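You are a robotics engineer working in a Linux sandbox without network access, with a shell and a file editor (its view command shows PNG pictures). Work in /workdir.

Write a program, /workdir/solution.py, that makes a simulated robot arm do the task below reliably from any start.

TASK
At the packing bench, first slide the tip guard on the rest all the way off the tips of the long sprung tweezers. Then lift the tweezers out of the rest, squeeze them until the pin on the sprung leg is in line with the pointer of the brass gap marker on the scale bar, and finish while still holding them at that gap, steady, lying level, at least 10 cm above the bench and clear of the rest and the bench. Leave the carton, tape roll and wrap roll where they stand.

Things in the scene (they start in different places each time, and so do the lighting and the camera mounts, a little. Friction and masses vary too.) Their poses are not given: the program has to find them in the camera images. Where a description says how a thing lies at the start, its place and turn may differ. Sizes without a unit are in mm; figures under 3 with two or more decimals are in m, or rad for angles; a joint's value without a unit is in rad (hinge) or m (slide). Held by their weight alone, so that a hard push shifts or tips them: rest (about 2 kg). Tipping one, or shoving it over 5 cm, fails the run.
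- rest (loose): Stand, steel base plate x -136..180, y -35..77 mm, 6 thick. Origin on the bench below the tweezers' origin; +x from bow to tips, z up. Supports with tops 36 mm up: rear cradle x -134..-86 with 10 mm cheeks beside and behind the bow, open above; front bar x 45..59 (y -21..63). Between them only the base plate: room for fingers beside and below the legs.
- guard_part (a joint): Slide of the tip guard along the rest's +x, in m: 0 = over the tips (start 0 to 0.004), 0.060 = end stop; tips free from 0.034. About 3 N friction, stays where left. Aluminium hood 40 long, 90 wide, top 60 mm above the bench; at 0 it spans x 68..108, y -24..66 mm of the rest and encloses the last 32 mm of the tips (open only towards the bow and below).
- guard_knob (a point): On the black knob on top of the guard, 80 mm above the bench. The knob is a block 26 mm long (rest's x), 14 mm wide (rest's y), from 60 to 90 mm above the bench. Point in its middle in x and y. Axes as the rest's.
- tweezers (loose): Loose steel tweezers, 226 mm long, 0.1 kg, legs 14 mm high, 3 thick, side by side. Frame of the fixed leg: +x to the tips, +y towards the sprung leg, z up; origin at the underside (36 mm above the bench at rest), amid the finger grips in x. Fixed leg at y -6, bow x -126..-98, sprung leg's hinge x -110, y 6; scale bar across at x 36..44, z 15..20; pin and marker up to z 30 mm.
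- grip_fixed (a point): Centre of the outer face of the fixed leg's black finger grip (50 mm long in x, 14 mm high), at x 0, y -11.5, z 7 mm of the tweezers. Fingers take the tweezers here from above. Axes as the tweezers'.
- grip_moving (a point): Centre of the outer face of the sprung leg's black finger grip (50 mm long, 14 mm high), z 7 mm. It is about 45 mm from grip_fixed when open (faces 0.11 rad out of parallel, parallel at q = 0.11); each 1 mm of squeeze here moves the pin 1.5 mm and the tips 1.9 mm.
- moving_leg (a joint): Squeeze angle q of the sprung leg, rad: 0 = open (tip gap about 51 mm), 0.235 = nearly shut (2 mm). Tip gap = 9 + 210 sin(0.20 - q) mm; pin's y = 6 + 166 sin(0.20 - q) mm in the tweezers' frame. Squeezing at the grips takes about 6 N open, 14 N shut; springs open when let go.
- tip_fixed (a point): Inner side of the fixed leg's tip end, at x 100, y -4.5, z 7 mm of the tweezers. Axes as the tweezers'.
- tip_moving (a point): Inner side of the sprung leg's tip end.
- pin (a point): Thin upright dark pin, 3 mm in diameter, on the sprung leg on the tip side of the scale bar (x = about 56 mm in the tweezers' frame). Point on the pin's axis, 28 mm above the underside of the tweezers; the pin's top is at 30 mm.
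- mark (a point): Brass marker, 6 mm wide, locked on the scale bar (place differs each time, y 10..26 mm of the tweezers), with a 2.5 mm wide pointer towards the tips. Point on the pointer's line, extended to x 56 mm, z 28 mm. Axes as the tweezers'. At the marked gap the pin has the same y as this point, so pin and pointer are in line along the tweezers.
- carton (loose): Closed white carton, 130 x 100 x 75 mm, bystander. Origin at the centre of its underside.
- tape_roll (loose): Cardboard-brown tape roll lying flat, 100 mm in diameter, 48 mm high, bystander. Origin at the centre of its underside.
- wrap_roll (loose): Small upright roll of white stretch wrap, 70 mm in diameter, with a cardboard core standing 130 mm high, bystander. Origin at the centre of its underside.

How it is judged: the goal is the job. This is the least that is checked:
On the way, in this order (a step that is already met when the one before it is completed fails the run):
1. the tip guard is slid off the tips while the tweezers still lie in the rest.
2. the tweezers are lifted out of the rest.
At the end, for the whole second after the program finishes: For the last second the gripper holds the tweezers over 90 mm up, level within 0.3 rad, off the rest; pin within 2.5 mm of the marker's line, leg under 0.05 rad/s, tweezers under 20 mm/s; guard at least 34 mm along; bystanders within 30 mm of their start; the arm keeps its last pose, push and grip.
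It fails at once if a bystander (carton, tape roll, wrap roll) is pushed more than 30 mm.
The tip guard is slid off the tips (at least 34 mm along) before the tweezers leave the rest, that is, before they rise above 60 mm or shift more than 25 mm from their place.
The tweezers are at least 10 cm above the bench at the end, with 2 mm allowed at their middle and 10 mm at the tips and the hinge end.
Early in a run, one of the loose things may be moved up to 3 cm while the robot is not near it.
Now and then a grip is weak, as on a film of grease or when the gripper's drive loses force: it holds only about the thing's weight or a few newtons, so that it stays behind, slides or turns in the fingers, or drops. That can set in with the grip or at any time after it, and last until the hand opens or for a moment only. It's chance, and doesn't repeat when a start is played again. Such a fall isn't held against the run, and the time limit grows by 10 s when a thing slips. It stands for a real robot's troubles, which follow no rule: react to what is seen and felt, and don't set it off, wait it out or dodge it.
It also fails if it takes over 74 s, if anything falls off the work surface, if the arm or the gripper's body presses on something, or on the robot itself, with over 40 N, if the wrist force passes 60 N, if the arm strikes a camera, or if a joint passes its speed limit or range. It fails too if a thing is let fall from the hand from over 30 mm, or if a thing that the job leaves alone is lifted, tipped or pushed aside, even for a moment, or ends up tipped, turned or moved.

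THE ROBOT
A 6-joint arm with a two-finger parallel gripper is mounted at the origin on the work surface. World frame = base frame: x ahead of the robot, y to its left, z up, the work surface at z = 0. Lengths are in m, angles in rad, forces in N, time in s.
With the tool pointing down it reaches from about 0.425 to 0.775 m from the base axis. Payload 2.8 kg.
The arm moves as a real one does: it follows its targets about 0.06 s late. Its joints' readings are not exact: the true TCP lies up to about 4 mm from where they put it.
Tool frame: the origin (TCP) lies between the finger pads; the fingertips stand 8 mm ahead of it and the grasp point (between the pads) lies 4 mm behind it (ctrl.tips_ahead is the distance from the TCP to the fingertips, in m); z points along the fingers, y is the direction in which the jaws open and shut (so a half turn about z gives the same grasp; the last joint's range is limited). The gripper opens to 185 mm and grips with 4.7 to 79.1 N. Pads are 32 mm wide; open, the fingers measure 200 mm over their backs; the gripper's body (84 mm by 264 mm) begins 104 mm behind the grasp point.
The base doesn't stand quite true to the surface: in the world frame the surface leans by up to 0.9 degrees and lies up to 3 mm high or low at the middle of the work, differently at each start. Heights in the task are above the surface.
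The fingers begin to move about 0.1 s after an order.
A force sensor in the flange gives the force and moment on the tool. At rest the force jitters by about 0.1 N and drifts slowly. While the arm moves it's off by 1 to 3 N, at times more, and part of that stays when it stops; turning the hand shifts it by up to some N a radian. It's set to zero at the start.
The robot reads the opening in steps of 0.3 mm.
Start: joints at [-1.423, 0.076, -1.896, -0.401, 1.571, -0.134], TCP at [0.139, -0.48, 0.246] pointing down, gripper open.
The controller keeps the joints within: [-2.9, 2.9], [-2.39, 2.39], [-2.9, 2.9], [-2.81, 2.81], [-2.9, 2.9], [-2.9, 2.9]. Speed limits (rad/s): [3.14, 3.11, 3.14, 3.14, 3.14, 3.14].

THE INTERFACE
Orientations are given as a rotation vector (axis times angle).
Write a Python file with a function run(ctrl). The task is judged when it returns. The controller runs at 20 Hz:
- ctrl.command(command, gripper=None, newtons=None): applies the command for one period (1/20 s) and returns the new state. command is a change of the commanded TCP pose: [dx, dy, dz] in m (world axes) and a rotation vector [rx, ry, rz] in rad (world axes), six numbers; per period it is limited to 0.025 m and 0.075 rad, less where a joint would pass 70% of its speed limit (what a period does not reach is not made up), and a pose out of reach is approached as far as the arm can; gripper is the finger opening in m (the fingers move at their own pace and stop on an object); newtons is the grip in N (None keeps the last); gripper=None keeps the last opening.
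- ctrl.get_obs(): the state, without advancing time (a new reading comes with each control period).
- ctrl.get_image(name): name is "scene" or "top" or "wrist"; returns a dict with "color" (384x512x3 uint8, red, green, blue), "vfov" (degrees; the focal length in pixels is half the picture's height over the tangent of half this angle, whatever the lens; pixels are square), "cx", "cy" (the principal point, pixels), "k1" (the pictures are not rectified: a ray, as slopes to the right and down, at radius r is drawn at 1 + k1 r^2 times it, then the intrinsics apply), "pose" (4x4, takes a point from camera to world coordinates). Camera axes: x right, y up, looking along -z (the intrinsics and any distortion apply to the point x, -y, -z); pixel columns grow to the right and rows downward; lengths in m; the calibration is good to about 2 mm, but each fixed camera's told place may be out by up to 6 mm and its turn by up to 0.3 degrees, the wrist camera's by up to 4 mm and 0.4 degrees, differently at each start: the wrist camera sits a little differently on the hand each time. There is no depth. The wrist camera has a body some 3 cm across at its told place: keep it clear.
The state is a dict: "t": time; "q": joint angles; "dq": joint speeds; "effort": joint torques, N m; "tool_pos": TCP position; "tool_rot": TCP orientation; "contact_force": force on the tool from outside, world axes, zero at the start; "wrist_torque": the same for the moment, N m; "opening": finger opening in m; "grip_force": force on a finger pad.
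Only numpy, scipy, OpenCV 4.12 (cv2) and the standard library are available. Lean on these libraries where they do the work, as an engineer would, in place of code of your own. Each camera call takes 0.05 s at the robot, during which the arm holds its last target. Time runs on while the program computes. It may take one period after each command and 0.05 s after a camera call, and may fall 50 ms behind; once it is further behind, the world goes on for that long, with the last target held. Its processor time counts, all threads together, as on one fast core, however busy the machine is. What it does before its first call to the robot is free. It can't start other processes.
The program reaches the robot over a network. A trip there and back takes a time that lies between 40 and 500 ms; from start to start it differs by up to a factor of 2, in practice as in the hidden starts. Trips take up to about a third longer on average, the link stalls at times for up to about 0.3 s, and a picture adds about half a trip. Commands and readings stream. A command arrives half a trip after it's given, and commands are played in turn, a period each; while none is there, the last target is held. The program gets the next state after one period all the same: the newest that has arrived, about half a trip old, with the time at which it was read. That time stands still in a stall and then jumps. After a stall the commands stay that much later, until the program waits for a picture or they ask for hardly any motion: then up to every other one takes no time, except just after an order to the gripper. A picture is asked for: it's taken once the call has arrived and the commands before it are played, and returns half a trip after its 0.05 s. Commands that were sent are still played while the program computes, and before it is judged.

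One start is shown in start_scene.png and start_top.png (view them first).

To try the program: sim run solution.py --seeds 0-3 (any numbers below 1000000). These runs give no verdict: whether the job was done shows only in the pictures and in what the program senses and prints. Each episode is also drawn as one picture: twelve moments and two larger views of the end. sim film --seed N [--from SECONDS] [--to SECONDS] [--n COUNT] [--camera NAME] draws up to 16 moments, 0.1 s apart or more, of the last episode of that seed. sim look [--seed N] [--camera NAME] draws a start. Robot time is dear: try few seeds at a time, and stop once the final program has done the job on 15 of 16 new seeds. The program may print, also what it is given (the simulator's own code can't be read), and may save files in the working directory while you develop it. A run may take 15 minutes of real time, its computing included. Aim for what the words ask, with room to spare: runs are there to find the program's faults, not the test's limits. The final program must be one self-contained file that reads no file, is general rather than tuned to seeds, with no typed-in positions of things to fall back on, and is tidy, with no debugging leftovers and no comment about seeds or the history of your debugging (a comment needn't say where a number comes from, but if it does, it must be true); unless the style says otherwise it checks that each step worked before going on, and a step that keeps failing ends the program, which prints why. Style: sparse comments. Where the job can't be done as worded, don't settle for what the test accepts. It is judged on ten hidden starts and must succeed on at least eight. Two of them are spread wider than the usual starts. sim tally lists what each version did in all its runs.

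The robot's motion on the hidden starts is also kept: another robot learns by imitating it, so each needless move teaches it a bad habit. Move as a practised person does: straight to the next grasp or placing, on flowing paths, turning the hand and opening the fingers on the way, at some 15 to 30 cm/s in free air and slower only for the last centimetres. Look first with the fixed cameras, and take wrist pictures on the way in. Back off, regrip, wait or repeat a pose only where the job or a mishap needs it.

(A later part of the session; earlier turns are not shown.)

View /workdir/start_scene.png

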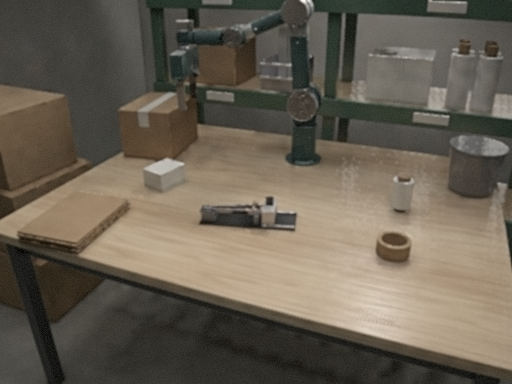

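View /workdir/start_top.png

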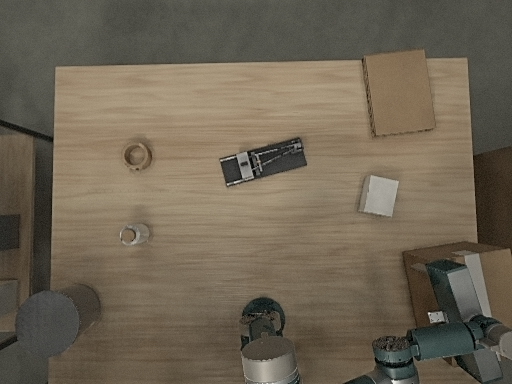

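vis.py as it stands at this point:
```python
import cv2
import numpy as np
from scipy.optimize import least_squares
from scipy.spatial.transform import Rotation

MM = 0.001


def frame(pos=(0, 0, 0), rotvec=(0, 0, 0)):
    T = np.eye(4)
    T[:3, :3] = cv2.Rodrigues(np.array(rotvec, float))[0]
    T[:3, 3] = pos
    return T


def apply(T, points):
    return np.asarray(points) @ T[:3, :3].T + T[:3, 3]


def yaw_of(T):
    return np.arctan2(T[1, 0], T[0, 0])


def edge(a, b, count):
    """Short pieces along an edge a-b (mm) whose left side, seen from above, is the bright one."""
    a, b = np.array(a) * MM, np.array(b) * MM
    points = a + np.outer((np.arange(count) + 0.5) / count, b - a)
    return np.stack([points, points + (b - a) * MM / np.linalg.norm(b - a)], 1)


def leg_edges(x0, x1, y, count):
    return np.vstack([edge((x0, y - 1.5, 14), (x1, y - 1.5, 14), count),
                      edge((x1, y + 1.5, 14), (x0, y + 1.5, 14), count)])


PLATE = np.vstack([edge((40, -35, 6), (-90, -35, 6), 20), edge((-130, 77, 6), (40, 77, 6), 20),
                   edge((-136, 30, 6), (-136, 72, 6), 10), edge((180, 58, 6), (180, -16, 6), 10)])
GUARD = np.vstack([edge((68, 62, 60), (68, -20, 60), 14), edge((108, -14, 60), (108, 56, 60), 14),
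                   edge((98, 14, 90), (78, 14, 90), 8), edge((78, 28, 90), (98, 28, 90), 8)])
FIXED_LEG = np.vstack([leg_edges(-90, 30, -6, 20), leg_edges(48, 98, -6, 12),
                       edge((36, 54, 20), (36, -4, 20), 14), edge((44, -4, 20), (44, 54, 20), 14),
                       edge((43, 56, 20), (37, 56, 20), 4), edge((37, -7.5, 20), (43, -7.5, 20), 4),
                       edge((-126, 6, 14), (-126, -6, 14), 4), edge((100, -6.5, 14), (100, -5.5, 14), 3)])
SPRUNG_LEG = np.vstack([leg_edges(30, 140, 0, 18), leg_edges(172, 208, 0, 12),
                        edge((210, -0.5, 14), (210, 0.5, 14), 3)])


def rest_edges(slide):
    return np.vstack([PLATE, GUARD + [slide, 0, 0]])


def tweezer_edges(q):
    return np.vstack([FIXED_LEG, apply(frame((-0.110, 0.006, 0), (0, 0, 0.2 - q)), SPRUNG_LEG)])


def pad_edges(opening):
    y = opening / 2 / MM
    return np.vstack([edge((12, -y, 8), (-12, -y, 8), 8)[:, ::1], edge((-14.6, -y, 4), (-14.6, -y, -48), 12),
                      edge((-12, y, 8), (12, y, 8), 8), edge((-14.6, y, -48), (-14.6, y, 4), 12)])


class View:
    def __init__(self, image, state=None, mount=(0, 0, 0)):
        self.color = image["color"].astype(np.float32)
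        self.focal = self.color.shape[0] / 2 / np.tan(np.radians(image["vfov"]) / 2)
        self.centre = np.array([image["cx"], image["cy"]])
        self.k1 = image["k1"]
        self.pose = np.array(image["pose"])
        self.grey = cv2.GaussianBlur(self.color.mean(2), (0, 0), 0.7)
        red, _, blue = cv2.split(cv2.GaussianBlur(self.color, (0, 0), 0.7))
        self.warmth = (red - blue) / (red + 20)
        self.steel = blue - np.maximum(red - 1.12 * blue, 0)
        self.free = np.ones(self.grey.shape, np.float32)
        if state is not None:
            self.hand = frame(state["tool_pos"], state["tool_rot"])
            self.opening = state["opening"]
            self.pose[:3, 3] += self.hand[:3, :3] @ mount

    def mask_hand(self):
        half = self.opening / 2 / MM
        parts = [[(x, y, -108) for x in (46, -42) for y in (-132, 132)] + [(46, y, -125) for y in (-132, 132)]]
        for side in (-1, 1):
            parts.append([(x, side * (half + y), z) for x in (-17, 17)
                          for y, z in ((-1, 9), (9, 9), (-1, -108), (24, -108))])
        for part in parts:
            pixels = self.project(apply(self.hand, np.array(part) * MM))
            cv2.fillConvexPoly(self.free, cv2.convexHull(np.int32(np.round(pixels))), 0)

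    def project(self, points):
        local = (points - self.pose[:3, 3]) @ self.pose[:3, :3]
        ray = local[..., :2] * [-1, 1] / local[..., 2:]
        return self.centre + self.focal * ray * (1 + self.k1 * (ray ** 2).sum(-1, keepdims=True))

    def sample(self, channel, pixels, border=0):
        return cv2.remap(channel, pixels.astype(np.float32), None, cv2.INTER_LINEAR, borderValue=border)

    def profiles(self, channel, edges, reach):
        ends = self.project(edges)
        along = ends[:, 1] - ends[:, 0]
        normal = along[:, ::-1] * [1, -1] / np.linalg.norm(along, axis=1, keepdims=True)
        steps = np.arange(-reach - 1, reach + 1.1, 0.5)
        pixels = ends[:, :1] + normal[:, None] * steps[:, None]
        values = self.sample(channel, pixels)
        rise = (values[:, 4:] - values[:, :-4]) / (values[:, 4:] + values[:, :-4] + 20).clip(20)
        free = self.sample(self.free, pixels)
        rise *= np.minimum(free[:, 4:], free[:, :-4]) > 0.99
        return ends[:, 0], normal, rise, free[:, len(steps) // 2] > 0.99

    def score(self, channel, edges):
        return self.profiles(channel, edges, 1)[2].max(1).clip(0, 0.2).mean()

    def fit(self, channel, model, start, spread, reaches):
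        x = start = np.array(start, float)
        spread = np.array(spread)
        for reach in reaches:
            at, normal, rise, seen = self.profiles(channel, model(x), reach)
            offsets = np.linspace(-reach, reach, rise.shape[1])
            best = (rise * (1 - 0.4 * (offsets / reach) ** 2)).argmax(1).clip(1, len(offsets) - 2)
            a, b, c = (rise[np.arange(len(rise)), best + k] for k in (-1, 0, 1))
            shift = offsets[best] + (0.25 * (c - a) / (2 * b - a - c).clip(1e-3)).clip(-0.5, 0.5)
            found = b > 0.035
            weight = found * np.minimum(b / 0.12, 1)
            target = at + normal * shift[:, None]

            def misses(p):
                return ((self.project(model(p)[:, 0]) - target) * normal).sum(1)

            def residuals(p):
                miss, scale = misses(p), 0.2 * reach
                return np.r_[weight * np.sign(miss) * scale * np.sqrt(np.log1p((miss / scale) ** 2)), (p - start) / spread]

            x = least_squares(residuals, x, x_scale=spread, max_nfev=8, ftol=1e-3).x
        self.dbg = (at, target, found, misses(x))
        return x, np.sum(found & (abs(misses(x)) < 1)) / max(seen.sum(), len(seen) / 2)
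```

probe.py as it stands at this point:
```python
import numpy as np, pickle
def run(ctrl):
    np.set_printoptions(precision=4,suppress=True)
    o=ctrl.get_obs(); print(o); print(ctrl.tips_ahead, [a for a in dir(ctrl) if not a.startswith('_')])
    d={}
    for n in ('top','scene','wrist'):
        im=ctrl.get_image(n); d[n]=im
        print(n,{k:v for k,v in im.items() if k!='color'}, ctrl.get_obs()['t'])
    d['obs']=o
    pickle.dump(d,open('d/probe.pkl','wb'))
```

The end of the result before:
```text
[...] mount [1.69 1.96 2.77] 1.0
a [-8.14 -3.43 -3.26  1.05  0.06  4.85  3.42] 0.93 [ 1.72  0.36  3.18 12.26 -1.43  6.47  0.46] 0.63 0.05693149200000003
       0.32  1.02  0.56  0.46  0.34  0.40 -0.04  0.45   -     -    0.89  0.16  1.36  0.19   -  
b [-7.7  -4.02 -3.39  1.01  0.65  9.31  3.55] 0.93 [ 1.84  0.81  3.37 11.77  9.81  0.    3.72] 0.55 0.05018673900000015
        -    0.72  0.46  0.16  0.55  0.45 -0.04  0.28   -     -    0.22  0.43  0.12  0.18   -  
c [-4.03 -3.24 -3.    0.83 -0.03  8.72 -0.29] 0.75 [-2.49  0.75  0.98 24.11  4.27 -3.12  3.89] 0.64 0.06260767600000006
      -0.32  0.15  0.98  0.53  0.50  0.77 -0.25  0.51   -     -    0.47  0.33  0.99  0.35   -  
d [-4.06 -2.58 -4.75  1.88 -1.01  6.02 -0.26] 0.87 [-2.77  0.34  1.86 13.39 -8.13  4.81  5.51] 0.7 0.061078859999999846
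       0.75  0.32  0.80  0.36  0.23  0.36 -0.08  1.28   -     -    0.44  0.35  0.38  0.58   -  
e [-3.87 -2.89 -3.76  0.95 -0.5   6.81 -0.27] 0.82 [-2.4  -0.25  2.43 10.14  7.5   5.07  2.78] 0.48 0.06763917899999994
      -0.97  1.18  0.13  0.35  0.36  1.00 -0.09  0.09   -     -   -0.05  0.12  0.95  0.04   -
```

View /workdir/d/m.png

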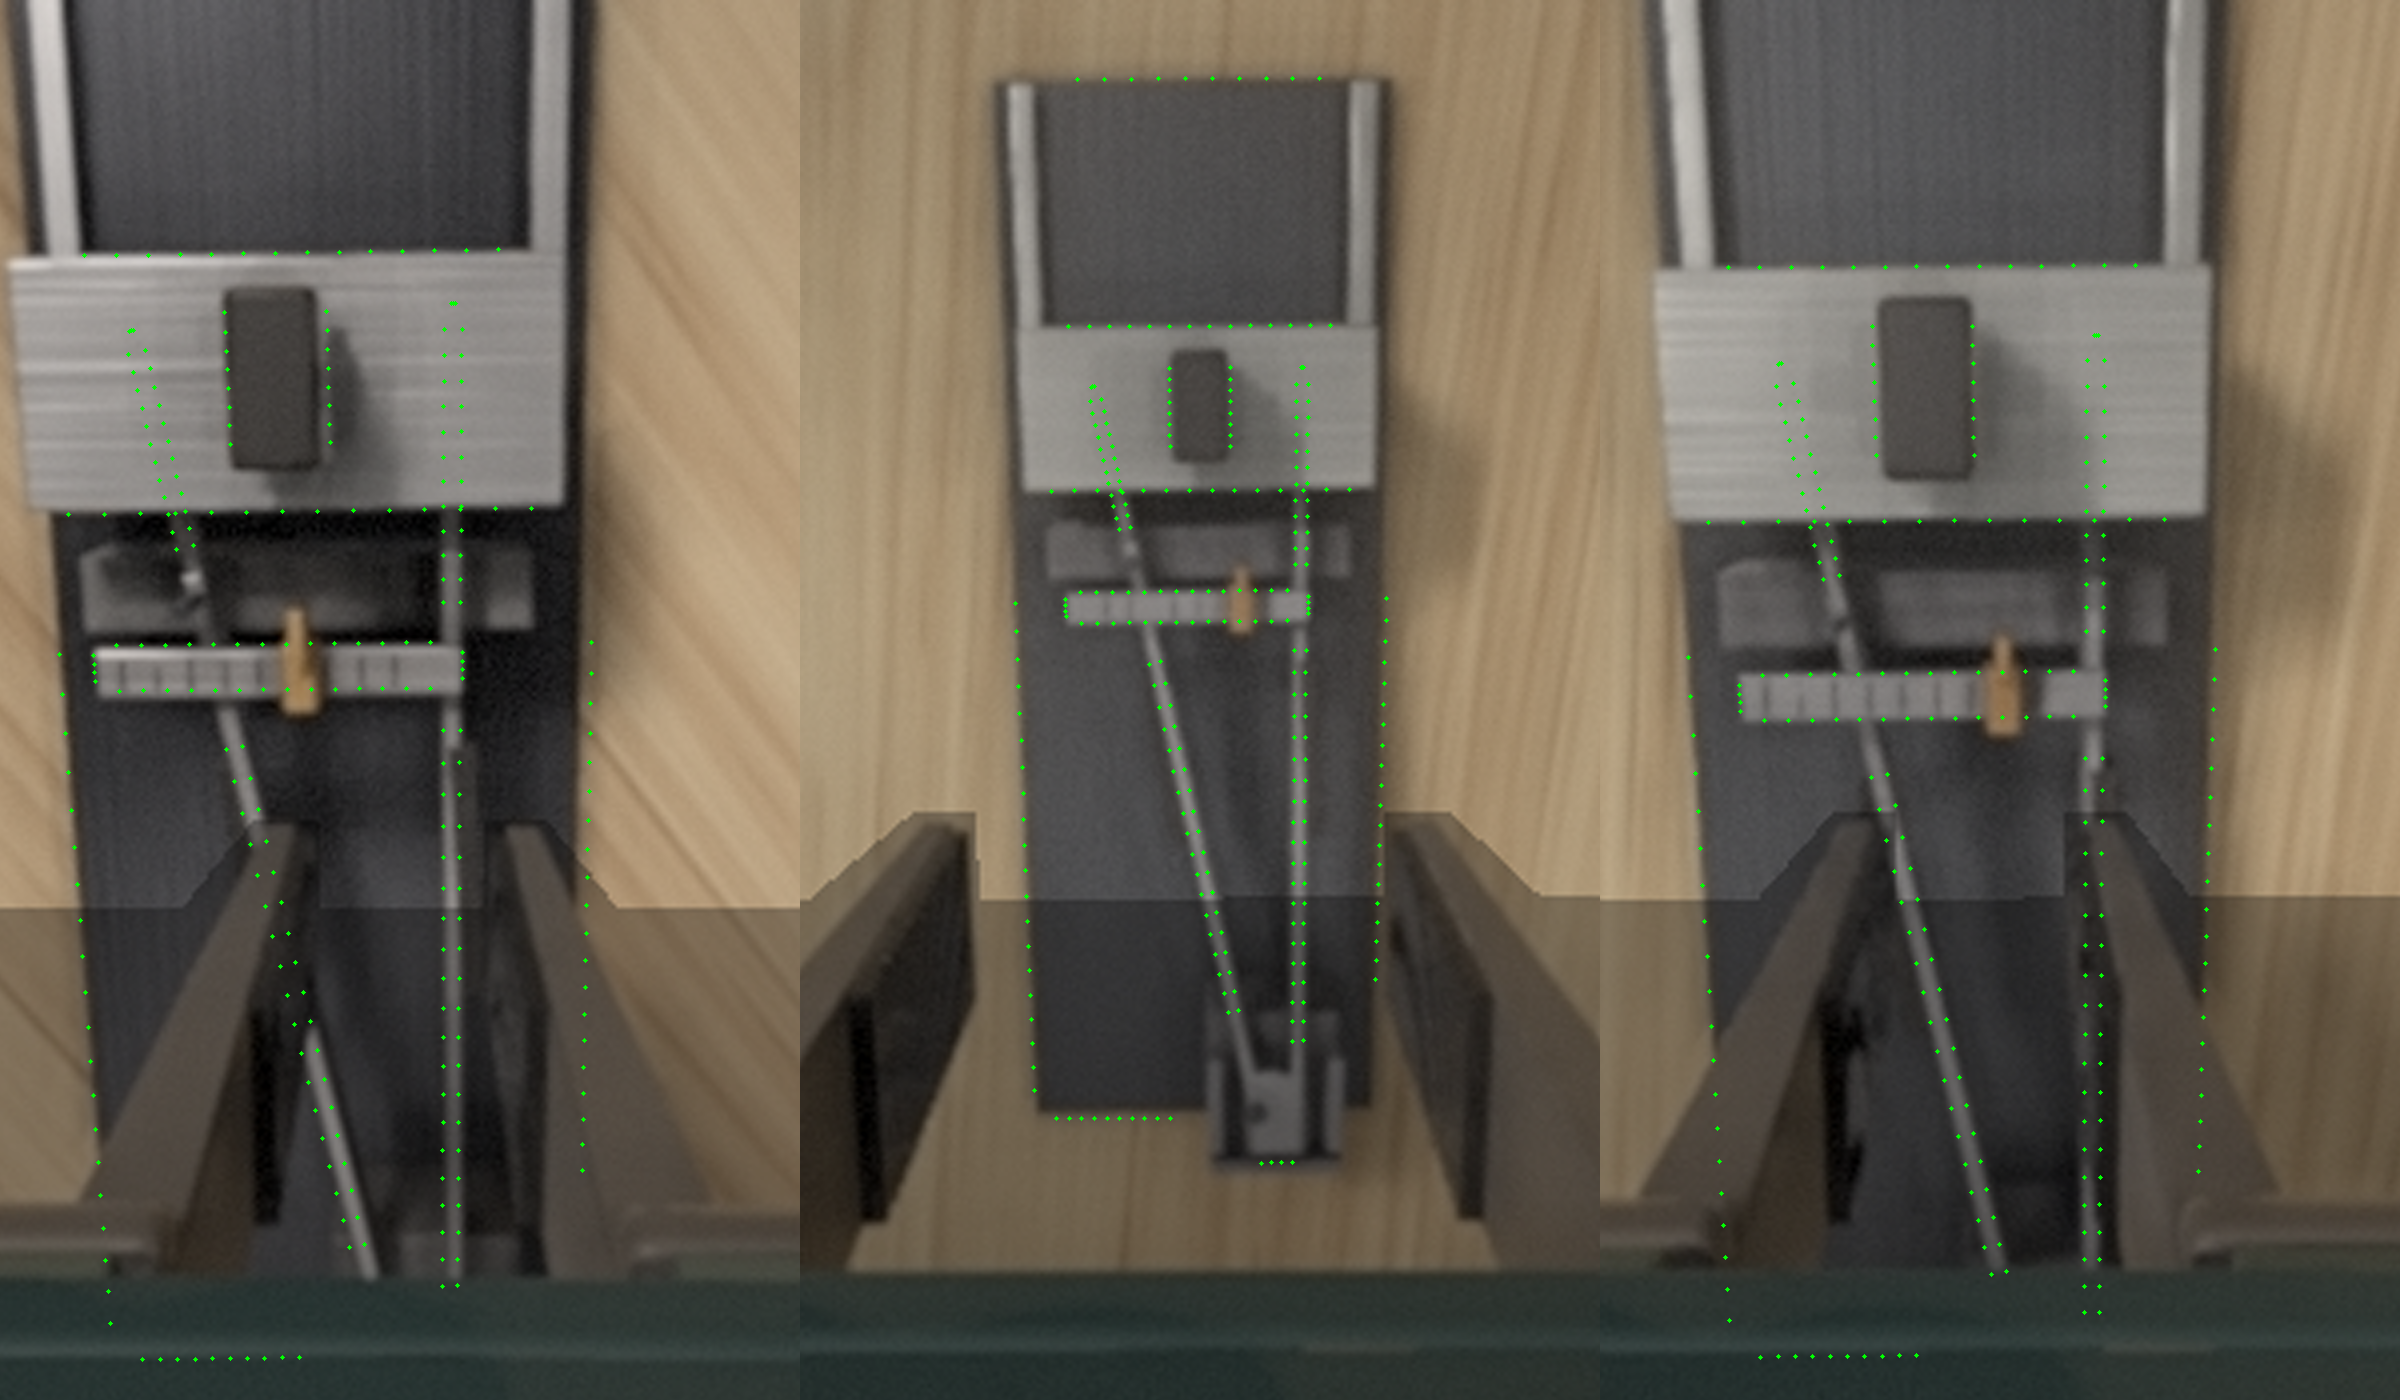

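```bash
cd /workdir; python3 - <<'E'
s=open('vis.py').read()
s=s.replace("parts = [[(x, y, -108) for x in (46, -42) for y in (-132, 132)] + [(46, y, -125) for y in (-132, 132)]]","parts = [[(x, y, -108) for x in (18, -42) for y in (-132, 132)]]")
s=s.replace("rise = (values[:, 4:] - values[:, :-4]) / (values[:, 4:] + values[:, :-4] + 20).clip(20)","rise = (values[:, 4:] - values[:, :-4]) / (2 * values.mean(1, keepdims=True) + 20).clip(20)")
open('vis.py','w').write(s)
E
OMP_NUM_THREADS=1 python3 a3.py
```

View /workdir/d/m.png

```text
mount [ 3.36 -1.44  0.64] 1.0
a [-1.57  5.88 -5.04  0.47 -0.65 14.72  1.09] 1.0 [  1.95   0.92   3.78  14.62 -38.24   2.9    2.18] 0.75 0.04381883099999995
       0.43  0.22  0.52  0.55  0.54  0.49  0.05  0.25 -0.05   -    0.38  0.50  0.89  0.12   -  
b [-2.47  5.62 -0.71 -0.35  0.14 14.39  2.47] 0.8 [ 2.69  1.18 -0.18 -6.2   0.84 -0.18  2.9 ] 0.69 0.06300384199999998
       0.36  0.36  0.40  0.37  0.80  0.15 -0.15  0.29   -     -    0.22  0.27  0.59 -0.93   -  
c [-0.36  6.69 -3.8  -0.2  -0.82 12.46 -0.03] 0.99 [ 0.28  0.69  2.2  14.31 -2.13  1.82  1.73] 0.69 0.06357067599999999
       0.07  0.16  0.20  0.19  1.09  0.21 -0.06  0.40   -     -    0.08  0.13  0.63  0.10   -  
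d [-0.48  6.72 -5.05 -0.1  -1.41 14.83  0.18] 0.98 [ -0.14   0.92   2.43  19.54 -33.41   0.36   2.61] 0.71 0.06062018800000002
       0.15  0.09  0.47  0.59  0.28  0.70 -0.03  0.22 -0.11   -    0.22  0.39  1.02 -0.01 -1.76
e [-0.33  6.63 -3.65 -0.28 -1.06 14.09 -0.04] 0.87 [ 0.28  0.94  2.14 12.93 -2.24  0.96  2.4 ] 0.65 0.05904050900000002
       0.02  0.03  0.35  0.14  1.04  0.24 -0.11  0.18   -     -    0.06  0.12  1.07 -0.05   -  
mount [2.26 1.9  1.64] 1.0
a [-6.79 -3.09 -4.64  2.92 -0.21  4.9   2.73] 1.0 [  0.99   0.2    2.19  12.31 -21.03   6.14   1.59] 0.75 0.051637080999999974
       0.62  0.30  0.25  0.09  0.17  0.25 -0.01  0.43 -0.01   -    0.47  0.29  0.52  0.25   -  
b [-6.63 -3.58 -4.52  1.89  0.76  6.72  2.72] 0.98 [ 1.14  0.57  3.   19.14 -9.56  3.22  3.32] 0.74 0.05228547399999983
       0.47  0.34  0.26 -0.03  0.24  0.17 -0.02  0.38   -     -    0.36  0.21  0.01 -0.04   -  
c [-3.4  -2.77 -4.33  3.89 -0.19  7.52 -0.23] 0.97 [-2.54  0.1   2.76 17.21  5.56  4.81  3.09] 0.75 0.0510510099999999
       0.23  0.30  0.26  0.10  0.27  0.39 -0.14  0.35   -     -    0.11  0.22  1.00 -0.17   -  
d [-5.81 -2.5  -4.1   4.27  0.82  7.89  2.15] 0.96 [ -0.21   0.11   1.63  10.62 -21.12   3.77   2.59] 0.78 0.046980577999999884
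       0.15  0.35  0.39  0.36  0.07  0.09  0.00  0.18 -0.09   -    0.09  0.33  0.22 -0.19   -  
e [-3.32 -2.54 -4.26  2.83  0.78  5.69 -0.23] 0.89 [-2.36 -0.28  2.59 11.14 -4.19  4.27  1.98] 0.63 0.060498163000000105
      -0.87  1.25 -0.01  0.13  0.27  0.28 -0.10  0.04   -     -    0.06  0.07  0.66 -0.22   -
```

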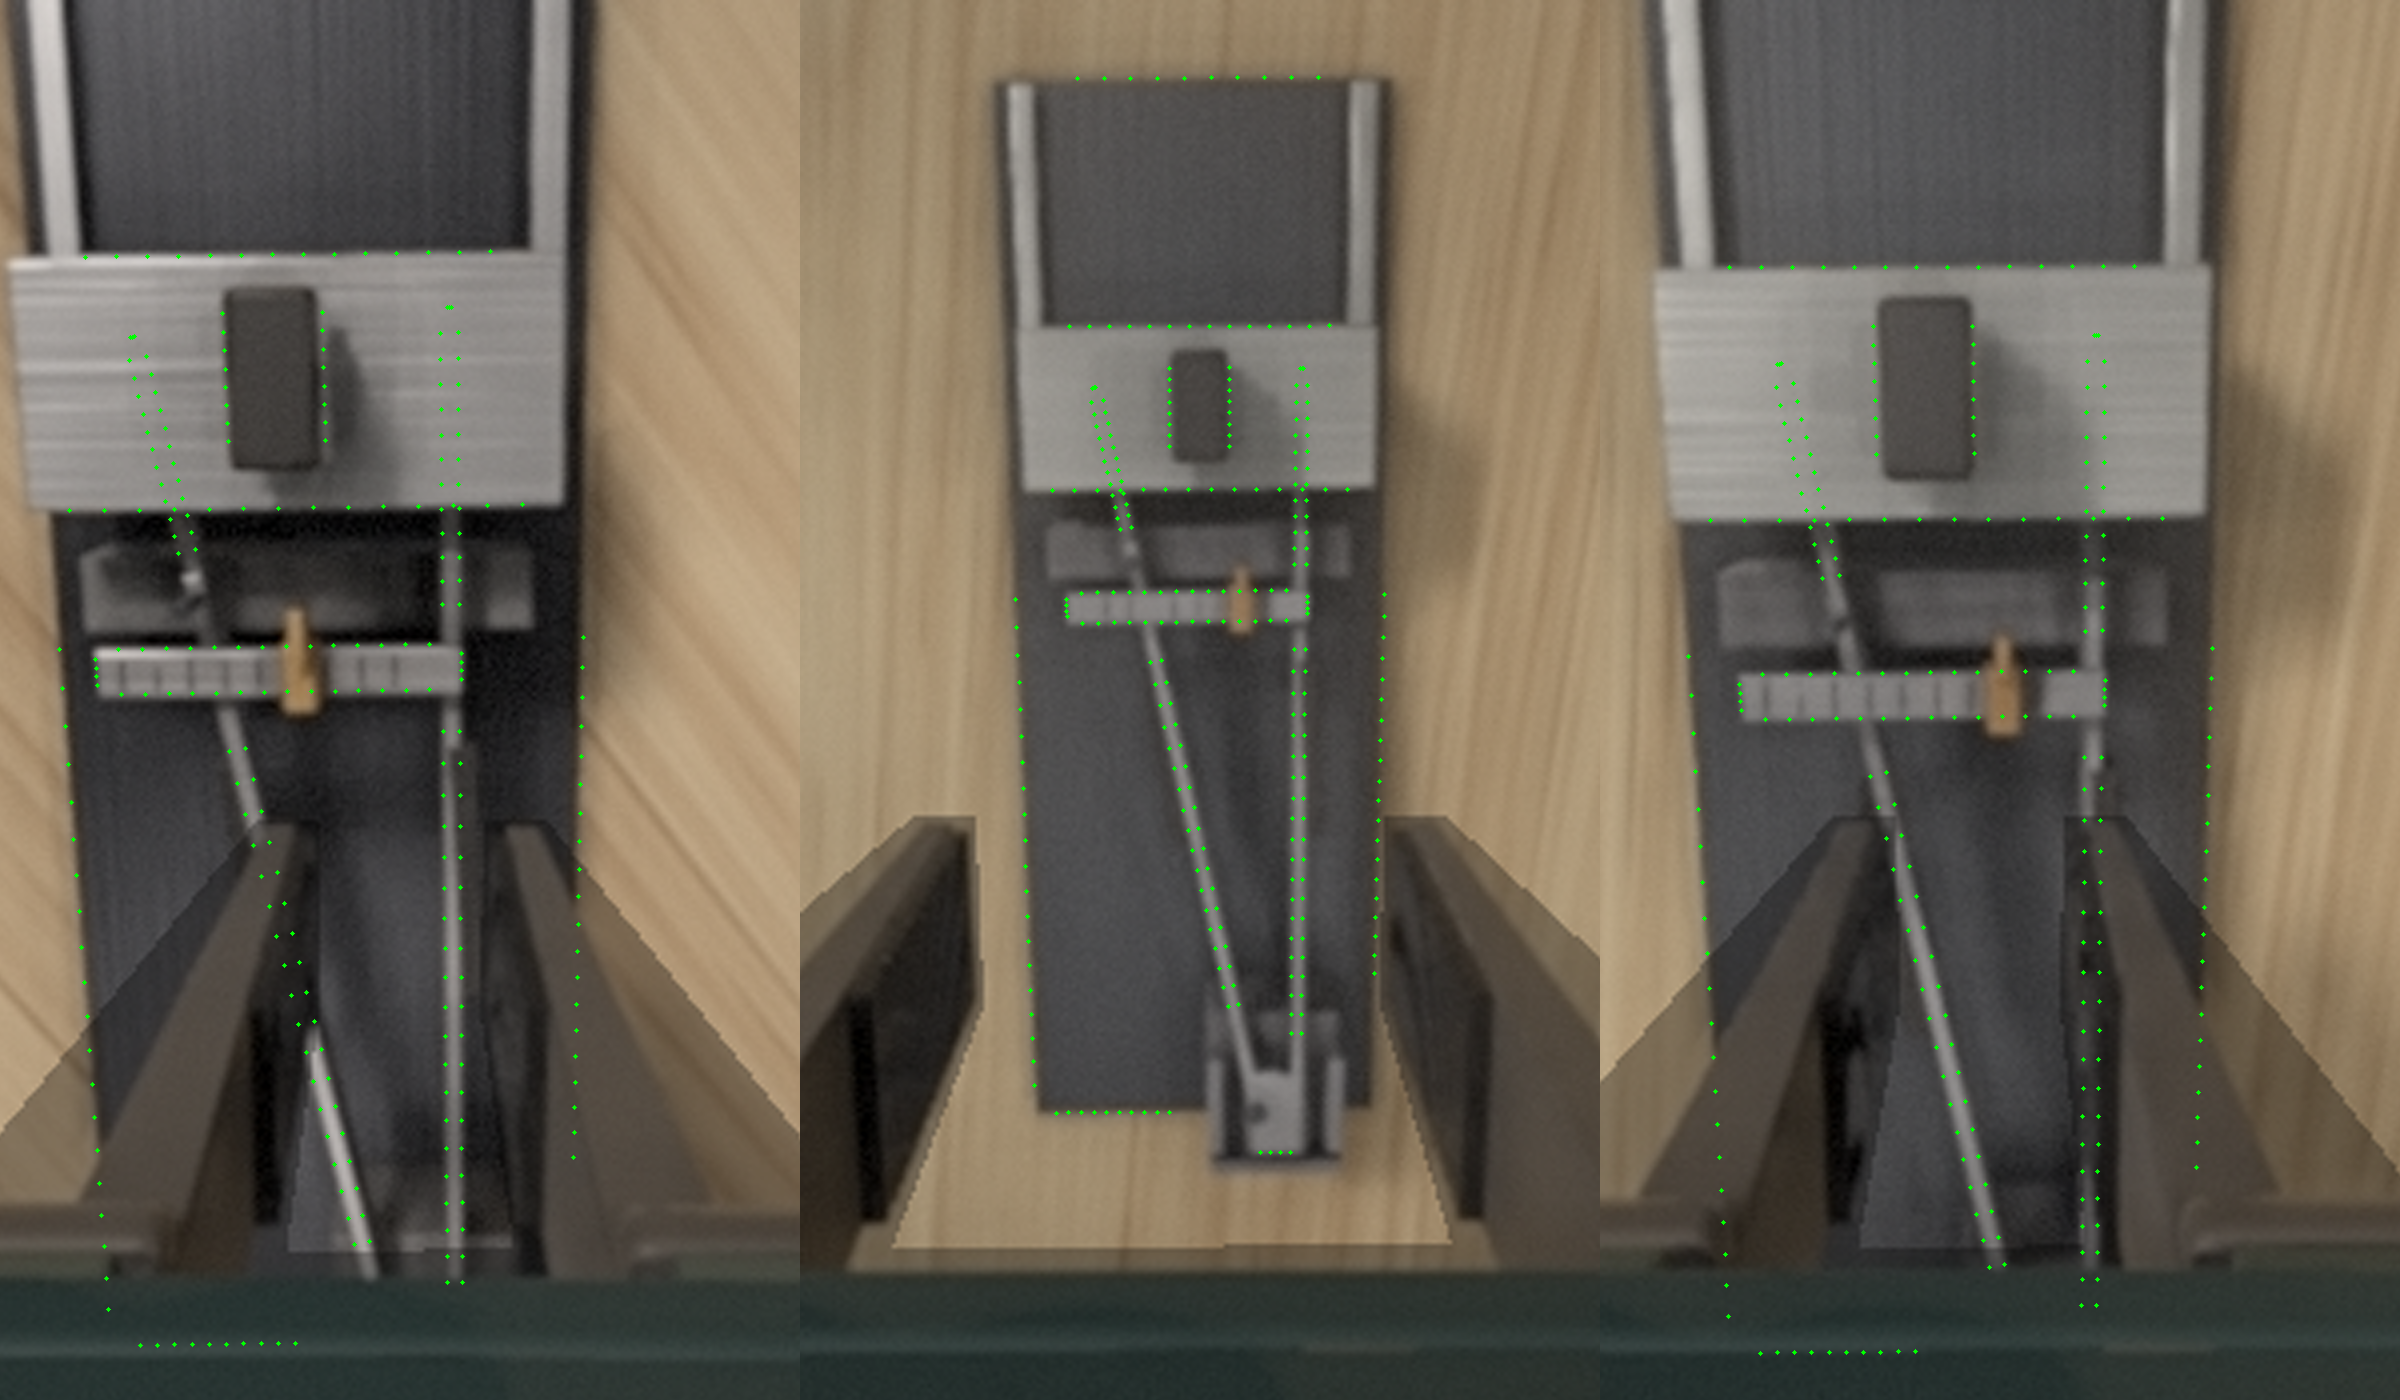

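```bash
cd /workdir; cat > solution.py <<'E'
"""Slide the tip guard off, lift the tweezers and squeeze them to the marked gap."""
import cv2
import numpy as np
from scipy.interpolate import BPoly
from scipy.optimize import least_squares
from scipy.spatial.transform import Rotation

MM = 0.001
PERIOD = 0.05
ACCELERATION = 0.8
TURN_RATE = 1.3
APPROACH_SPEED = 0.07
BLOOM = 0.3  # pixels by which bright areas spread into dark ones

GUARD_GOAL = 0.055
GUARD_CLEAR = 0.046
HOLD_Q = 0.05
LIFT = 0.084
GRIP_NEWTONS = 30


class Failure(Exception):
    pass


# ---------------------------------------------------------------- geometry

def frame(pos=(0, 0, 0), rotvec=(0, 0, 0)):
    T = np.eye(4)
    T[:3, :3] = cv2.Rodrigues(np.array(rotvec, float))[0]
    T[:3, 3] = pos
    return T


def apply(T, points):
    return np.asarray(points) @ T[:3, :3].T + T[:3, 3]


def at(T, x, y, z):
    """World position of a point given in mm in the frame T."""
    return apply(T, np.array([x, y, z]) * MM)


def angles_of(T):
    return Rotation.from_matrix(T[:3, :3]).as_euler("ZYX")


def pin_y(q):
    return 0.006 + 0.166 * np.sin(0.2 - q)


def grip_width(q):
    """Opening at which the pads hold the leg at q; off parallel they bear on an edge."""
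    return 0.023 + 0.110 * np.sin(0.2 - q) + 0.016 * abs(0.11 - q)


def edge(a, b, count):
    """Short pieces of the edge a-b (mm), whose left side, seen from above, is the bright one."""
    a, b = np.array(a) * MM, np.array(b) * MM
    points = a + np.outer((np.arange(count) + 0.5) / count, b - a)
    return np.stack([points, points + (b - a) * MM / np.linalg.norm(b - a)], 1)


def leg_edges(x0, x1, y, count):
    return np.vstack([edge((x0, y - 1.5, 14), (x1, y - 1.5, 14), count),
                      edge((x1, y + 1.5, 14), (x0, y + 1.5, 14), count)])


PLATE = np.vstack([edge((40, -35, 6), (-90, -35, 6), 20), edge((-130, 77, 6), (40, 77, 6), 20),
                   edge((-136, 30, 6), (-136, 72, 6), 10), edge((180, 58, 6), (180, -16, 6), 10)])
GUARD = np.vstack([edge((68, 62, 60), (68, -20, 60), 14), edge((108, -14, 60), (108, 56, 60), 14),
                   edge((98, 14, 90), (78, 14, 90), 8), edge((78, 28, 90), (98, 28, 90), 8)])
FIXED_LEG = np.vstack([leg_edges(-90, 30, -6, 20), leg_edges(48, 98, -6, 12),
                       edge((36, 54, 20), (36, -4, 20), 14), edge((44, -4, 20), (44, 54, 20), 14),
                       edge((43, 56, 20), (37, 56, 20), 4), edge((37, -7.5, 20), (43, -7.5, 20), 4),
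                       edge((-126, 6, 14), (-126, -6, 14), 4), edge((100, -6.5, 14), (100, -5.5, 14), 3)])
SPRUNG_LEG = np.vstack([leg_edges(30, 140, 0, 18), leg_edges(172, 208, 0, 12),
                        edge((210, -0.5, 14), (210, 0.5, 14), 3)])


def rest_edges(slide):
    return np.vstack([PLATE, GUARD + [slide, 0, 0]])


def tweezer_edges(q):
    return np.vstack([FIXED_LEG, apply(frame((-0.110, 0.006, 0), (0, 0, 0.2 - q)), SPRUNG_LEG)])


def pad_edges(opening):
    y = opening / 2 / MM
    return np.vstack([edge((12, -y, 8), (-12, -y, 8), 8), edge((-14.6, -y, 4), (-14.6, -y, -48), 12),
                      edge((-12, y, 8), (12, y, 8), 8), edge((-14.6, y, -48), (-14.6, y, 4), 12)])


# ------------------------------------------------------------------ vision

class View:
    """One picture with its camera model."""

    def __init__(self, image):
        color = cv2.GaussianBlur(image["color"].astype(np.float32), (0, 0), 0.7)
        red, green, blue = cv2.split(color)
        self.grey = (red + green + blue) / 3
        self.warmth = (red - blue) / (red + 20)
        self.steel = blue - np.maximum(red - 1.12 * blue, 0)  # bright metal stands out from wood too
        self.free = np.ones_like(red)
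        self.focal = len(red) / 2 / np.tan(np.radians(image["vfov"]) / 2)
        self.centre = np.array([image["cx"], image["cy"]])
        self.k1 = image["k1"]
        self.pose = np.array(image["pose"])

    def project(self, points):
        local = (points - self.pose[:3, 3]) @ self.pose[:3, :3]
        ray = local[..., :2] * [-1, 1] / local[..., 2:]
        return self.centre + self.focal * ray * (1 + self.k1 * (ray ** 2).sum(-1, keepdims=True))

    @staticmethod
    def sample(channel, pixels):
        return cv2.remap(channel, pixels.astype(np.float32), None, cv2.INTER_LINEAR)

    def flatten(self, channel, T, xs, ys, z):
        """The picture laid onto the plane at height z of the frame T; rows are ys."""
        x, y = np.meshgrid(xs, ys)
        return self.sample(channel, self.project(apply(T, np.dstack([x, y, np.full_like(x, z)]))))

    def set_hand(self, hand, opening, mount):
        """Correct the wrist camera's place and mask out the gripper."""
        self.pose[:3, 3] += hand[:3, :3] @ mount
        parts = [[(x, y, -108) for x in (18, -42) for y in (-132, 132)]]
        for side in (-1, 1):
            parts.append([(x, side * (opening / 2 / MM + y), z) for x in (-16, 16)
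                          for y, z in ((-1, 9), (9, 9), (-1, -108), (24, -108))])
        for part in parts:
            pixels = self.project(apply(hand, np.array(part) * MM))
            cv2.fillConvexPoly(self.free, cv2.convexHull(np.int32(np.round(pixels))), 0)

    def contrast(self, channel, edges, reach):
        """Rise in brightness across each edge piece, in half-pixel steps up to reach either side."""
        ends = self.project(edges)
        along = ends[:, 1] - ends[:, 0]
        normal = along[:, ::-1] * [1, -1] / np.linalg.norm(along, axis=1, keepdims=True)
        steps = np.arange(-reach - 1, reach + 1.1, 0.5)
        pixels = ends[:, :1] + normal[:, None] * steps[:, None]
        values, free = self.sample(channel, pixels), self.sample(self.free, pixels) > 0.99
        rise = (values[:, 4:] - values[:, :-4]) / (2 * values.mean(1, keepdims=True) + 20).clip(20)
        return ends[:, 0], normal, rise * (free[:, 4:] & free[:, :-4]), free[:, len(steps) // 2]

    def score(self, channel, edges):
        return self.contrast(channel, edges, 1)[2].max(1).clip(0, 0.2).mean()

    def fit(self, channel, model, start, spread, reaches):
        """Pull model(x) onto the picture's edges; returns x and the share of visible pieces that match."""
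        x = start = np.array(start, float)
        spread = np.array(spread)
        for reach in reaches:
            pixels, normal, rise, seen = self.contrast(channel, model(x), reach)
            offsets = np.linspace(-reach, reach, rise.shape[1])
            best = (rise * (1 - 0.4 * (offsets / reach) ** 2)).argmax(1).clip(1, len(offsets) - 2)
            a, b, c = (rise[np.arange(len(rise)), best + k] for k in (-1, 0, 1))
            shift = offsets[best] + (0.25 * (c - a) / (2 * b - a - c).clip(1e-3)).clip(-0.5, 0.5)
            target = pixels + normal * (shift + BLOOM)[:, None]
            weight = (b > 0.035) * np.minimum(b / 0.12, 1)

            def misses(p):
                return ((self.project(model(p)[:, 0]) - target) * normal).sum(1)

            def residuals(p):
                miss = misses(p) / (0.2 * reach)
                robust = 0.2 * reach * np.sign(miss) * np.sqrt(np.log1p(miss ** 2))
                return np.r_[weight * robust, (p - start) / spread]

            x = least_squares(residuals, x, x_scale=spread, max_nfev=8, ftol=1e-3).x
        return x, np.sum((weight > 0) & (abs(misses(x)) < 1)) / max(seen.sum(), len(seen) / 2)

    def fit_body(self, channel, edges, T, joint, spread, reaches):
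        """Fit a body with one joint; returns its pose, the joint's value and the match."""
        x, match = self.fit(channel, lambda p: apply(T @ frame(p[:3], p[3:6]), edges(p[6])),
                            [0, 0, 0, 0, 0, 0, joint], spread, reaches)
        return T @ frame(x[:3], x[3:6]), x[6], match

    def search(self, channel, patches, T, half_size, z, cell, yaws):
        """Best place near T for a flat pattern of patches (x0, x1, y0, y1 in mm, shade)."""
        axis = np.arange(-half_size, half_size, cell)
        flat = self.flatten(channel, T, axis, axis, z)
        radius = int(np.hypot(*np.abs(patches)[:, :4].reshape(-1, 2, 2).max((0, 2))) * MM / cell) + 1
        grid = np.arange(-radius, radius + 1) * cell / MM
        x, y = np.meshgrid(grid, grid)
        results = []
        for yaw in yaws:
            u, v = x * np.cos(yaw) + y * np.sin(yaw), y * np.cos(yaw) - x * np.sin(yaw)
            pattern = np.full(x.shape, np.nan, np.float32)
            for x0, x1, y0, y1, shade in patches:
                pattern[(u > x0) & (u < x1) & (v > y0) & (v < y1)] = shade
            pattern = np.nan_to_num(pattern - np.nanmean(pattern))
            response = cv2.matchTemplate(flat, pattern / np.abs(pattern).sum(), cv2.TM_CCORR)
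            _, value, _, (i, j) = cv2.minMaxLoc(response)
            results.append((value, axis[i + radius], axis[j + radius], yaw))
        _, x, y, yaw = max(results)
        return T @ frame((x, y, 0), (0, 0, yaw))


def find_rest_from_top(view):
    look = [(-178, 178, -76, 76, 1), (-158, 158, -56, 56, 0), (46, 86, -45, 45, 1)]
    shade = np.log(view.grey + 10) + 2 * view.warmth.clip(0, 0.3)
    centre = view.search(shade, look, frame((0.6, 0, 0)), 0.5, 0.015, 0.006, np.radians(np.arange(0, 360, 8)))
    rest, _, match = view.fit_body(view.grey, rest_edges, centre @ frame((-0.022, -0.021, 0)), 0.002,
                                   [0.02, 0.02, 0.001, 0.001, 0.001, 0.2, 0.002], (4, 2))
    return rest, match


def find_rest_from_wrist(view, rest):
    look = [(-32, 32, -36, 36, 0), (-20, 20, -45, 45, 1), (-15, 15, -8, 8, 0)]
    knob = view.search(view.steel, look, rest @ frame((0.090, 0.021, 0)), 0.11, 0.060, 0.002,
                       np.radians(np.arange(-20, 21, 4)))
    return view.fit_body(view.grey, rest_edges, knob @ frame((-0.090, -0.021, 0)), 0.002,
                         [0.02, 0.02, 0.008, 0.008, 0.008, 0.1, 0.004], (8, 4, 2))


def track_rest(view, rest):
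    slides = np.arange(0, 0.062, 0.001)
    slide = max(slides, key=lambda s: view.score(view.grey, apply(rest, GUARD + [s, 0, 0])))
    return view.fit_body(view.grey, rest_edges, rest, slide,
                         [0.001, 0.005, 0.002, 0.003, 0.003, 0.03, 0.01], (5, 2))


def find_mark(view, tweezers):
    """The marker's y on the scale bar, or None."""
    ys = np.arange(3, 33, 0.2) * MM
    warmth = view.flatten(view.warmth, tweezers, np.arange(37, 44) * MM, ys, 0.029).mean(1)
    excess = warmth - np.percentile(warmth, 25)
    if excess.max() < 0.1:
        return None
    return np.average(ys, weights=(excess - excess.max() / 2).clip(0))


# ------------------------------------------------------------------ motion

class Arm:
    """Keeps the commanded pose: a position, and heading, pitch and roll from pointing down."""

    DOWN = Rotation.from_euler("x", np.pi)

    def __init__(self, ctrl):
        self.ctrl = ctrl
        self.state = ctrl.get_obs()
        self.pos = np.array(self.state["tool_pos"])
        self.angles = (Rotation.from_rotvec(self.state["tool_rot"]) * self.DOWN).as_euler("ZYX")
        self.opening = self.state["opening"]

    def hand(self):
        return frame(self.state["tool_pos"], self.state["tool_rot"])

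    def step(self, pos, angles, opening=None):
        turn = Rotation.from_euler("ZYX", angles) * Rotation.from_euler("ZYX", self.angles).inv()
        self.state = self.ctrl.command(np.r_[pos - self.pos, turn.as_rotvec()], opening, GRIP_NEWTONS)
        self.pos, self.angles = pos, angles
        if opening is not None:
            self.opening = opening

    def move(self, points, angles, speed=0.25, slow_in=0.0, opening=None, stop=None):
        """Follow the Bezier curve with these control points, turning on the way; False if stop() fired."""
        curve = BPoly(np.array([self.pos, *points])[:, None], [0, 1])(np.linspace(0, 1, 200))
        s = np.r_[0, np.cumsum(np.linalg.norm(np.diff(curve, axis=0), axis=1))]
        length = s[-1]
        azimuth = np.arctan2(curve[-1, 1], curve[-1, 0])
        heading = azimuth + (angles[0] - azimuth + np.pi) % (2 * np.pi) - np.pi
        first, turn = self.angles, np.r_[heading, angles[1:]] - self.angles
        speed = min(speed, TURN_RATE * length / max(np.linalg.norm(turn), 1e-6))
        middle = (s[1:] + s[:-1]) / 2
        limit = np.minimum(speed, np.sqrt(2 * ACCELERATION * np.minimum(middle, length - middle)))
        if slow_in:
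            room = (length - slow_in - middle).clip(0)
            limit = np.minimum(limit, np.sqrt(APPROACH_SPEED ** 2 + 2 * ACCELERATION * room))
        times = np.r_[0, np.cumsum(np.diff(s) / limit)]
        progress = np.interp(np.arange(PERIOD, times[-1] + PERIOD, PERIOD), times, s)
        progress = np.convolve(np.pad(progress, 2, constant_values=(0, length)), np.ones(3) / 3, "valid")
        for distance in progress:
            pos = np.array([np.interp(distance, s, column) for column in curve.T])
            self.step(pos, first + turn * distance / length, opening)
            opening = None
            if stop and stop():
                return False
        return True

    def wait(self, done, timeout=1.5):
        for _ in range(int(timeout / PERIOD)):
            if done():
                return True
            self.step(self.pos, self.angles)
        return done()

    def set_fingers(self, opening, speed):
        count = int(abs(opening - self.opening) / speed / PERIOD) + 1
        for value in np.linspace(self.opening, opening, count + 1)[1:]:
            self.step(self.pos, self.angles, value)

    def picture(self, name):
        view = View(self.ctrl.get_image(name))
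        self.state = self.ctrl.get_obs()
        return view


# --------------------------------------------------------------------- job

class Job:
    def __init__(self, ctrl):
        self.arm = Arm(ctrl)

    def look(self):
        view = self.arm.picture("wrist")
        view.set_hand(self.arm.hand(), self.arm.state["opening"], self.mount)
        return view

    def level(self):
        return [angles_of(self.rest)[0], 0, 0]

    def approach(self):
        arm = self.arm
        self.rest, match = find_rest_from_top(arm.picture("top"))
        print('top', match, self.rest[:3, 3], angles_of(self.rest))
        goal = at(self.rest, 45, 21, 175)
        bend = (arm.pos + goal) / 2
        bend[:2] *= 0.56 / np.hypot(*bend[:2])
        bend[2] = arm.pos[2]
        arm.move([bend, goal], self.level(), speed=0.3, opening=0.125)
        view = arm.picture("wrist")
        hand, opening = arm.hand(), arm.state["opening"]
        pads = pad_edges(opening)
        self.mount, match = view.fit(view.grey, lambda p: apply(hand, pads - p), [0, 0, 0], [0.004] * 3, (10, 5, 2))
        print('mount', self.mount * 1e3, match)
        view.set_hand(hand, opening, self.mount)
        self.rest, self.slide, match = find_rest_from_wrist(view, self.rest)
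        print('rest', match, self.rest[:3, 3], angles_of(self.rest), self.slide)

    def slide_guard(self):
        arm = self.arm
        x = 88 + self.slide / MM
        arm.move([at(self.rest, x, 21, 130), at(self.rest, x, 21, 77)], self.level(), slow_in=0.015, opening=0.040)
        arm.step(arm.pos, arm.angles, 0.006)
        print(arm.wait(lambda: arm.state["grip_force"] > 8), arm.state['opening'])
        x = 88 + GUARD_GOAL / MM
        arm.move([at(self.rest, x, 21, 77)], self.level(), speed=0.12)
        arm.step(arm.pos, arm.angles, 0.072)
        arm.wait(lambda: False, 0.2)
        arm.move([at(self.rest, x, 21, 120), at(self.rest, 60, 12, 125), at(self.rest, 10, 10, 120)], self.level())
        view = self.look()
        self.rest, self.slide, match = track_rest(view, self.rest)
        print('rest', match, self.rest[:3, 3], angles_of(self.rest), self.slide)
        return view

    def run(self):
        arm = self.arm
        self.approach()
        view = self.slide_guard()
        tweezers, q, match = view.fit_body(view.steel, tweezer_edges, self.rest @ frame((0, 0, 0.036)), 0,
                                           [0.01, 0.01, 0.002, 0.01, 0.01, 0.05, 0.01], (6, 3, 2))
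        rel = np.linalg.inv(self.rest) @ tweezers
        print('tw', match, rel[:3, 3] * 1e3, angles_of(rel), q, find_mark(view, tweezers))
        angles = [angles_of(tweezers)[0], 0, 0]
        grasp = at(tweezers, 0, 10, 0)
        arm.move([grasp + [0, 0, 0.06], grasp], angles, slow_in=0.02)
        arm.set_fingers(0.050, 0.2)
        arm.set_fingers(grip_width(HOLD_Q), 0.04)
        arm.wait(lambda: arm.state["opening"] < arm.opening + 0.001)
        held = np.linalg.inv(arm.hand()) @ tweezers
        q = HOLD_Q
        arm.move([grasp + [0, 0, LIFT]], angles, speed=0.15)
        for _ in range(4):
            view = self.look()
            tweezers, q, match = view.fit_body(view.steel, tweezer_edges, arm.hand() @ held, q,
                                               [0.01, 0.01, 0.01, 0.03, 0.1, 0.1, 0.05], (12, 6, 3, 2))
            held = np.linalg.inv(arm.hand()) @ tweezers
            mark = find_mark(view, tweezers)
            print('held', match, held[:3, 3] * 1e3, angles_of(frame(rotvec=(np.pi, 0, 0)) @ held), q, pin_y(q), mark,
                  arm.state['opening'], grip_width(q), arm.state['grip_force'])
            if abs(pin_y(q) - mark) < 0.0006:
                break
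            goal = 0.2 - np.arcsin((mark - 0.006) / 0.166)
            arm.set_fingers(arm.opening + grip_width(goal) - grip_width(q), 0.025)
            arm.wait(lambda: False, 0.25)
            q = goal


def run(ctrl):
    try:
        Job(ctrl).run()
    except Failure as failure:
        print("Stopped:", failure)
E
cat > mk.py <<'E'
# builds dev.py = solution + recorder (+ optional fault injection)
import sys
extra=open(sys.argv[1]).read() if len(sys.argv)>1 else ''
open('dev.py','w').write(open('solution.py').read()+'''

import pickle,time as _t,os
class _Rec:
    def __init__(s,c): s.c=c; s.log=[]; s.ims=[]; s.tips_ahead=c.tips_ahead; s.g=None
    def hook(s,cmd,g,n): return cmd,g,n
    def get_obs(s): return s.c.get_obs()
    def command(s,cmd,gripper=None,newtons=None):
        if gripper is not None: s.g=gripper
        cmd,gripper,newtons=s.hook(cmd,gripper,newtons)
        o=s.c.command(cmd,gripper,newtons); s.log.append((np.array(cmd),s.g,o)); return o
    def get_image(s,n):
        im=s.c.get_image(n); s.ims.append((n,im,s.c.get_obs())); return im
'''+extra+'''
_run=run
def run(ctrl):
    np.set_printoptions(precision=4,suppress=True,linewidth=160)
    r=_Rec(ctrl)
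    try: _run(r)
    finally:
        name='d/r_%d.pkl'%(int(_t.time()*100)%10**9)
        print(name, 't=%.2f'%ctrl.get_obs()['t'])
        pickle.dump((r.ims,r.log),open(name,'wb'))
''')
E
python3 mk.py; sim run dev.py --seeds 3-4
```

```text
seed 3: stopped at 9.27 s: the program stopped with an error, or used up its computing time (9.27 s)
  peaks (forces smoothed over 0.04 s; joint_speed as a share of its limit): {'wrist_N': 11.87, 'joint_speed': 0.28}
  printed:
    Traceback (most recent call last):
      File "/workdir/dev.py", line 407, in run
        try: _run(r)
             ~~~~^^^
      File "/workdir/dev.py", line 386, in run
        Job(ctrl).run()
        ~~~~~~~~~~~~~^^
      File "/workdir/dev.py", line 376, in run
        if abs(pin_y(q) - mark) < 0.0006:
               ~~~~~~~~~^~~~~~
    TypeError: unsupported operand type(s) for -: 'float' and 'NoneType'
    top 1.0 [ 0.4946 -0.0304  0.0001] [ 1.4261  0.     -0.    ]
    mount [ 0.5839 -0.9571  3.0359] 1.0
    rest 0.9893617021276596 [ 0.4934 -0.0258 -0.0049] [ 1.4381  0.0017 -0.0051] 0.003356226160715678
    True 0.014122
    rest 0.9464285714285714 [ 0.4923 -0.0256 -0.0052] [ 1.4406  0.0018 -0.0051] 0.05683342480973818
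    tw 0.5120481927710844 [-1.2203  0.3117 36.6489] [-0.0044  0.0001 -0.0002] -0.0017446048210376696 None
    held 0.5142857142857142 [-4.8882  8.693   6.8005] [ 0.0087  0.0564 -0.0094] 0.07167427971569348 0.027243652415816375 None 0.040524 0.0376903305952706 8.405240772784737
    d/r_921386926.pkl t=9.22
seed 4: ran (12.64 s)
  peaks (forces smoothed over 0.04 s; joint_speed as a share of its limit): {'wrist_N': 10.17, 'joint_speed': 0.21}
  printed:
    top 1.0 [0.574  0.0831 0.0002] [ 1.2013  0.     -0.    ]
    mount [ 0.1975 -0.5915 -2.4023] 1.0
    rest 0.9891304347826086 [ 0.5773  0.0851 -0.0007] [1.2203 0.002  0.0023] 0.0044450755812369775
    True 0.013815
    rest 0.9583333333333334 [ 0.5772  0.0851 -0.0011] [1.2203 0.0027 0.0026] 0.053705680518695544
    tw 0.9878048780487805 [ 1.5596  0.1759 36.3528] [0.0004 0.0051 0.0001] 0.0006767999725701837 0.01834936897172728
    held 0.6992481203007519 [-0.1548  8.8578  0.7661] [-0.0336 -0.0648 -0.0065] 0.0471817047890604 0.031269214560766215 0.01892795952535332 0.040524 0.04074975297448518 7.39245471328104
    held 0.46099290780141844 [ 9.1519  6.1845 -5.7407] [-0.0664 -0.3284  0.0221] 0.10373948476437214 0.021954579447129807 0.022298027454336046 0.031620999999999996 0.033672479925603044 10.22433489594249
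    d/r_921387041.pkl t=11.26
seed 3 drawn, picture: /workdir/pics/film_5_3.png
seed 4 drawn, picture: /workdir/pics/film_5_4.png
2 run
```

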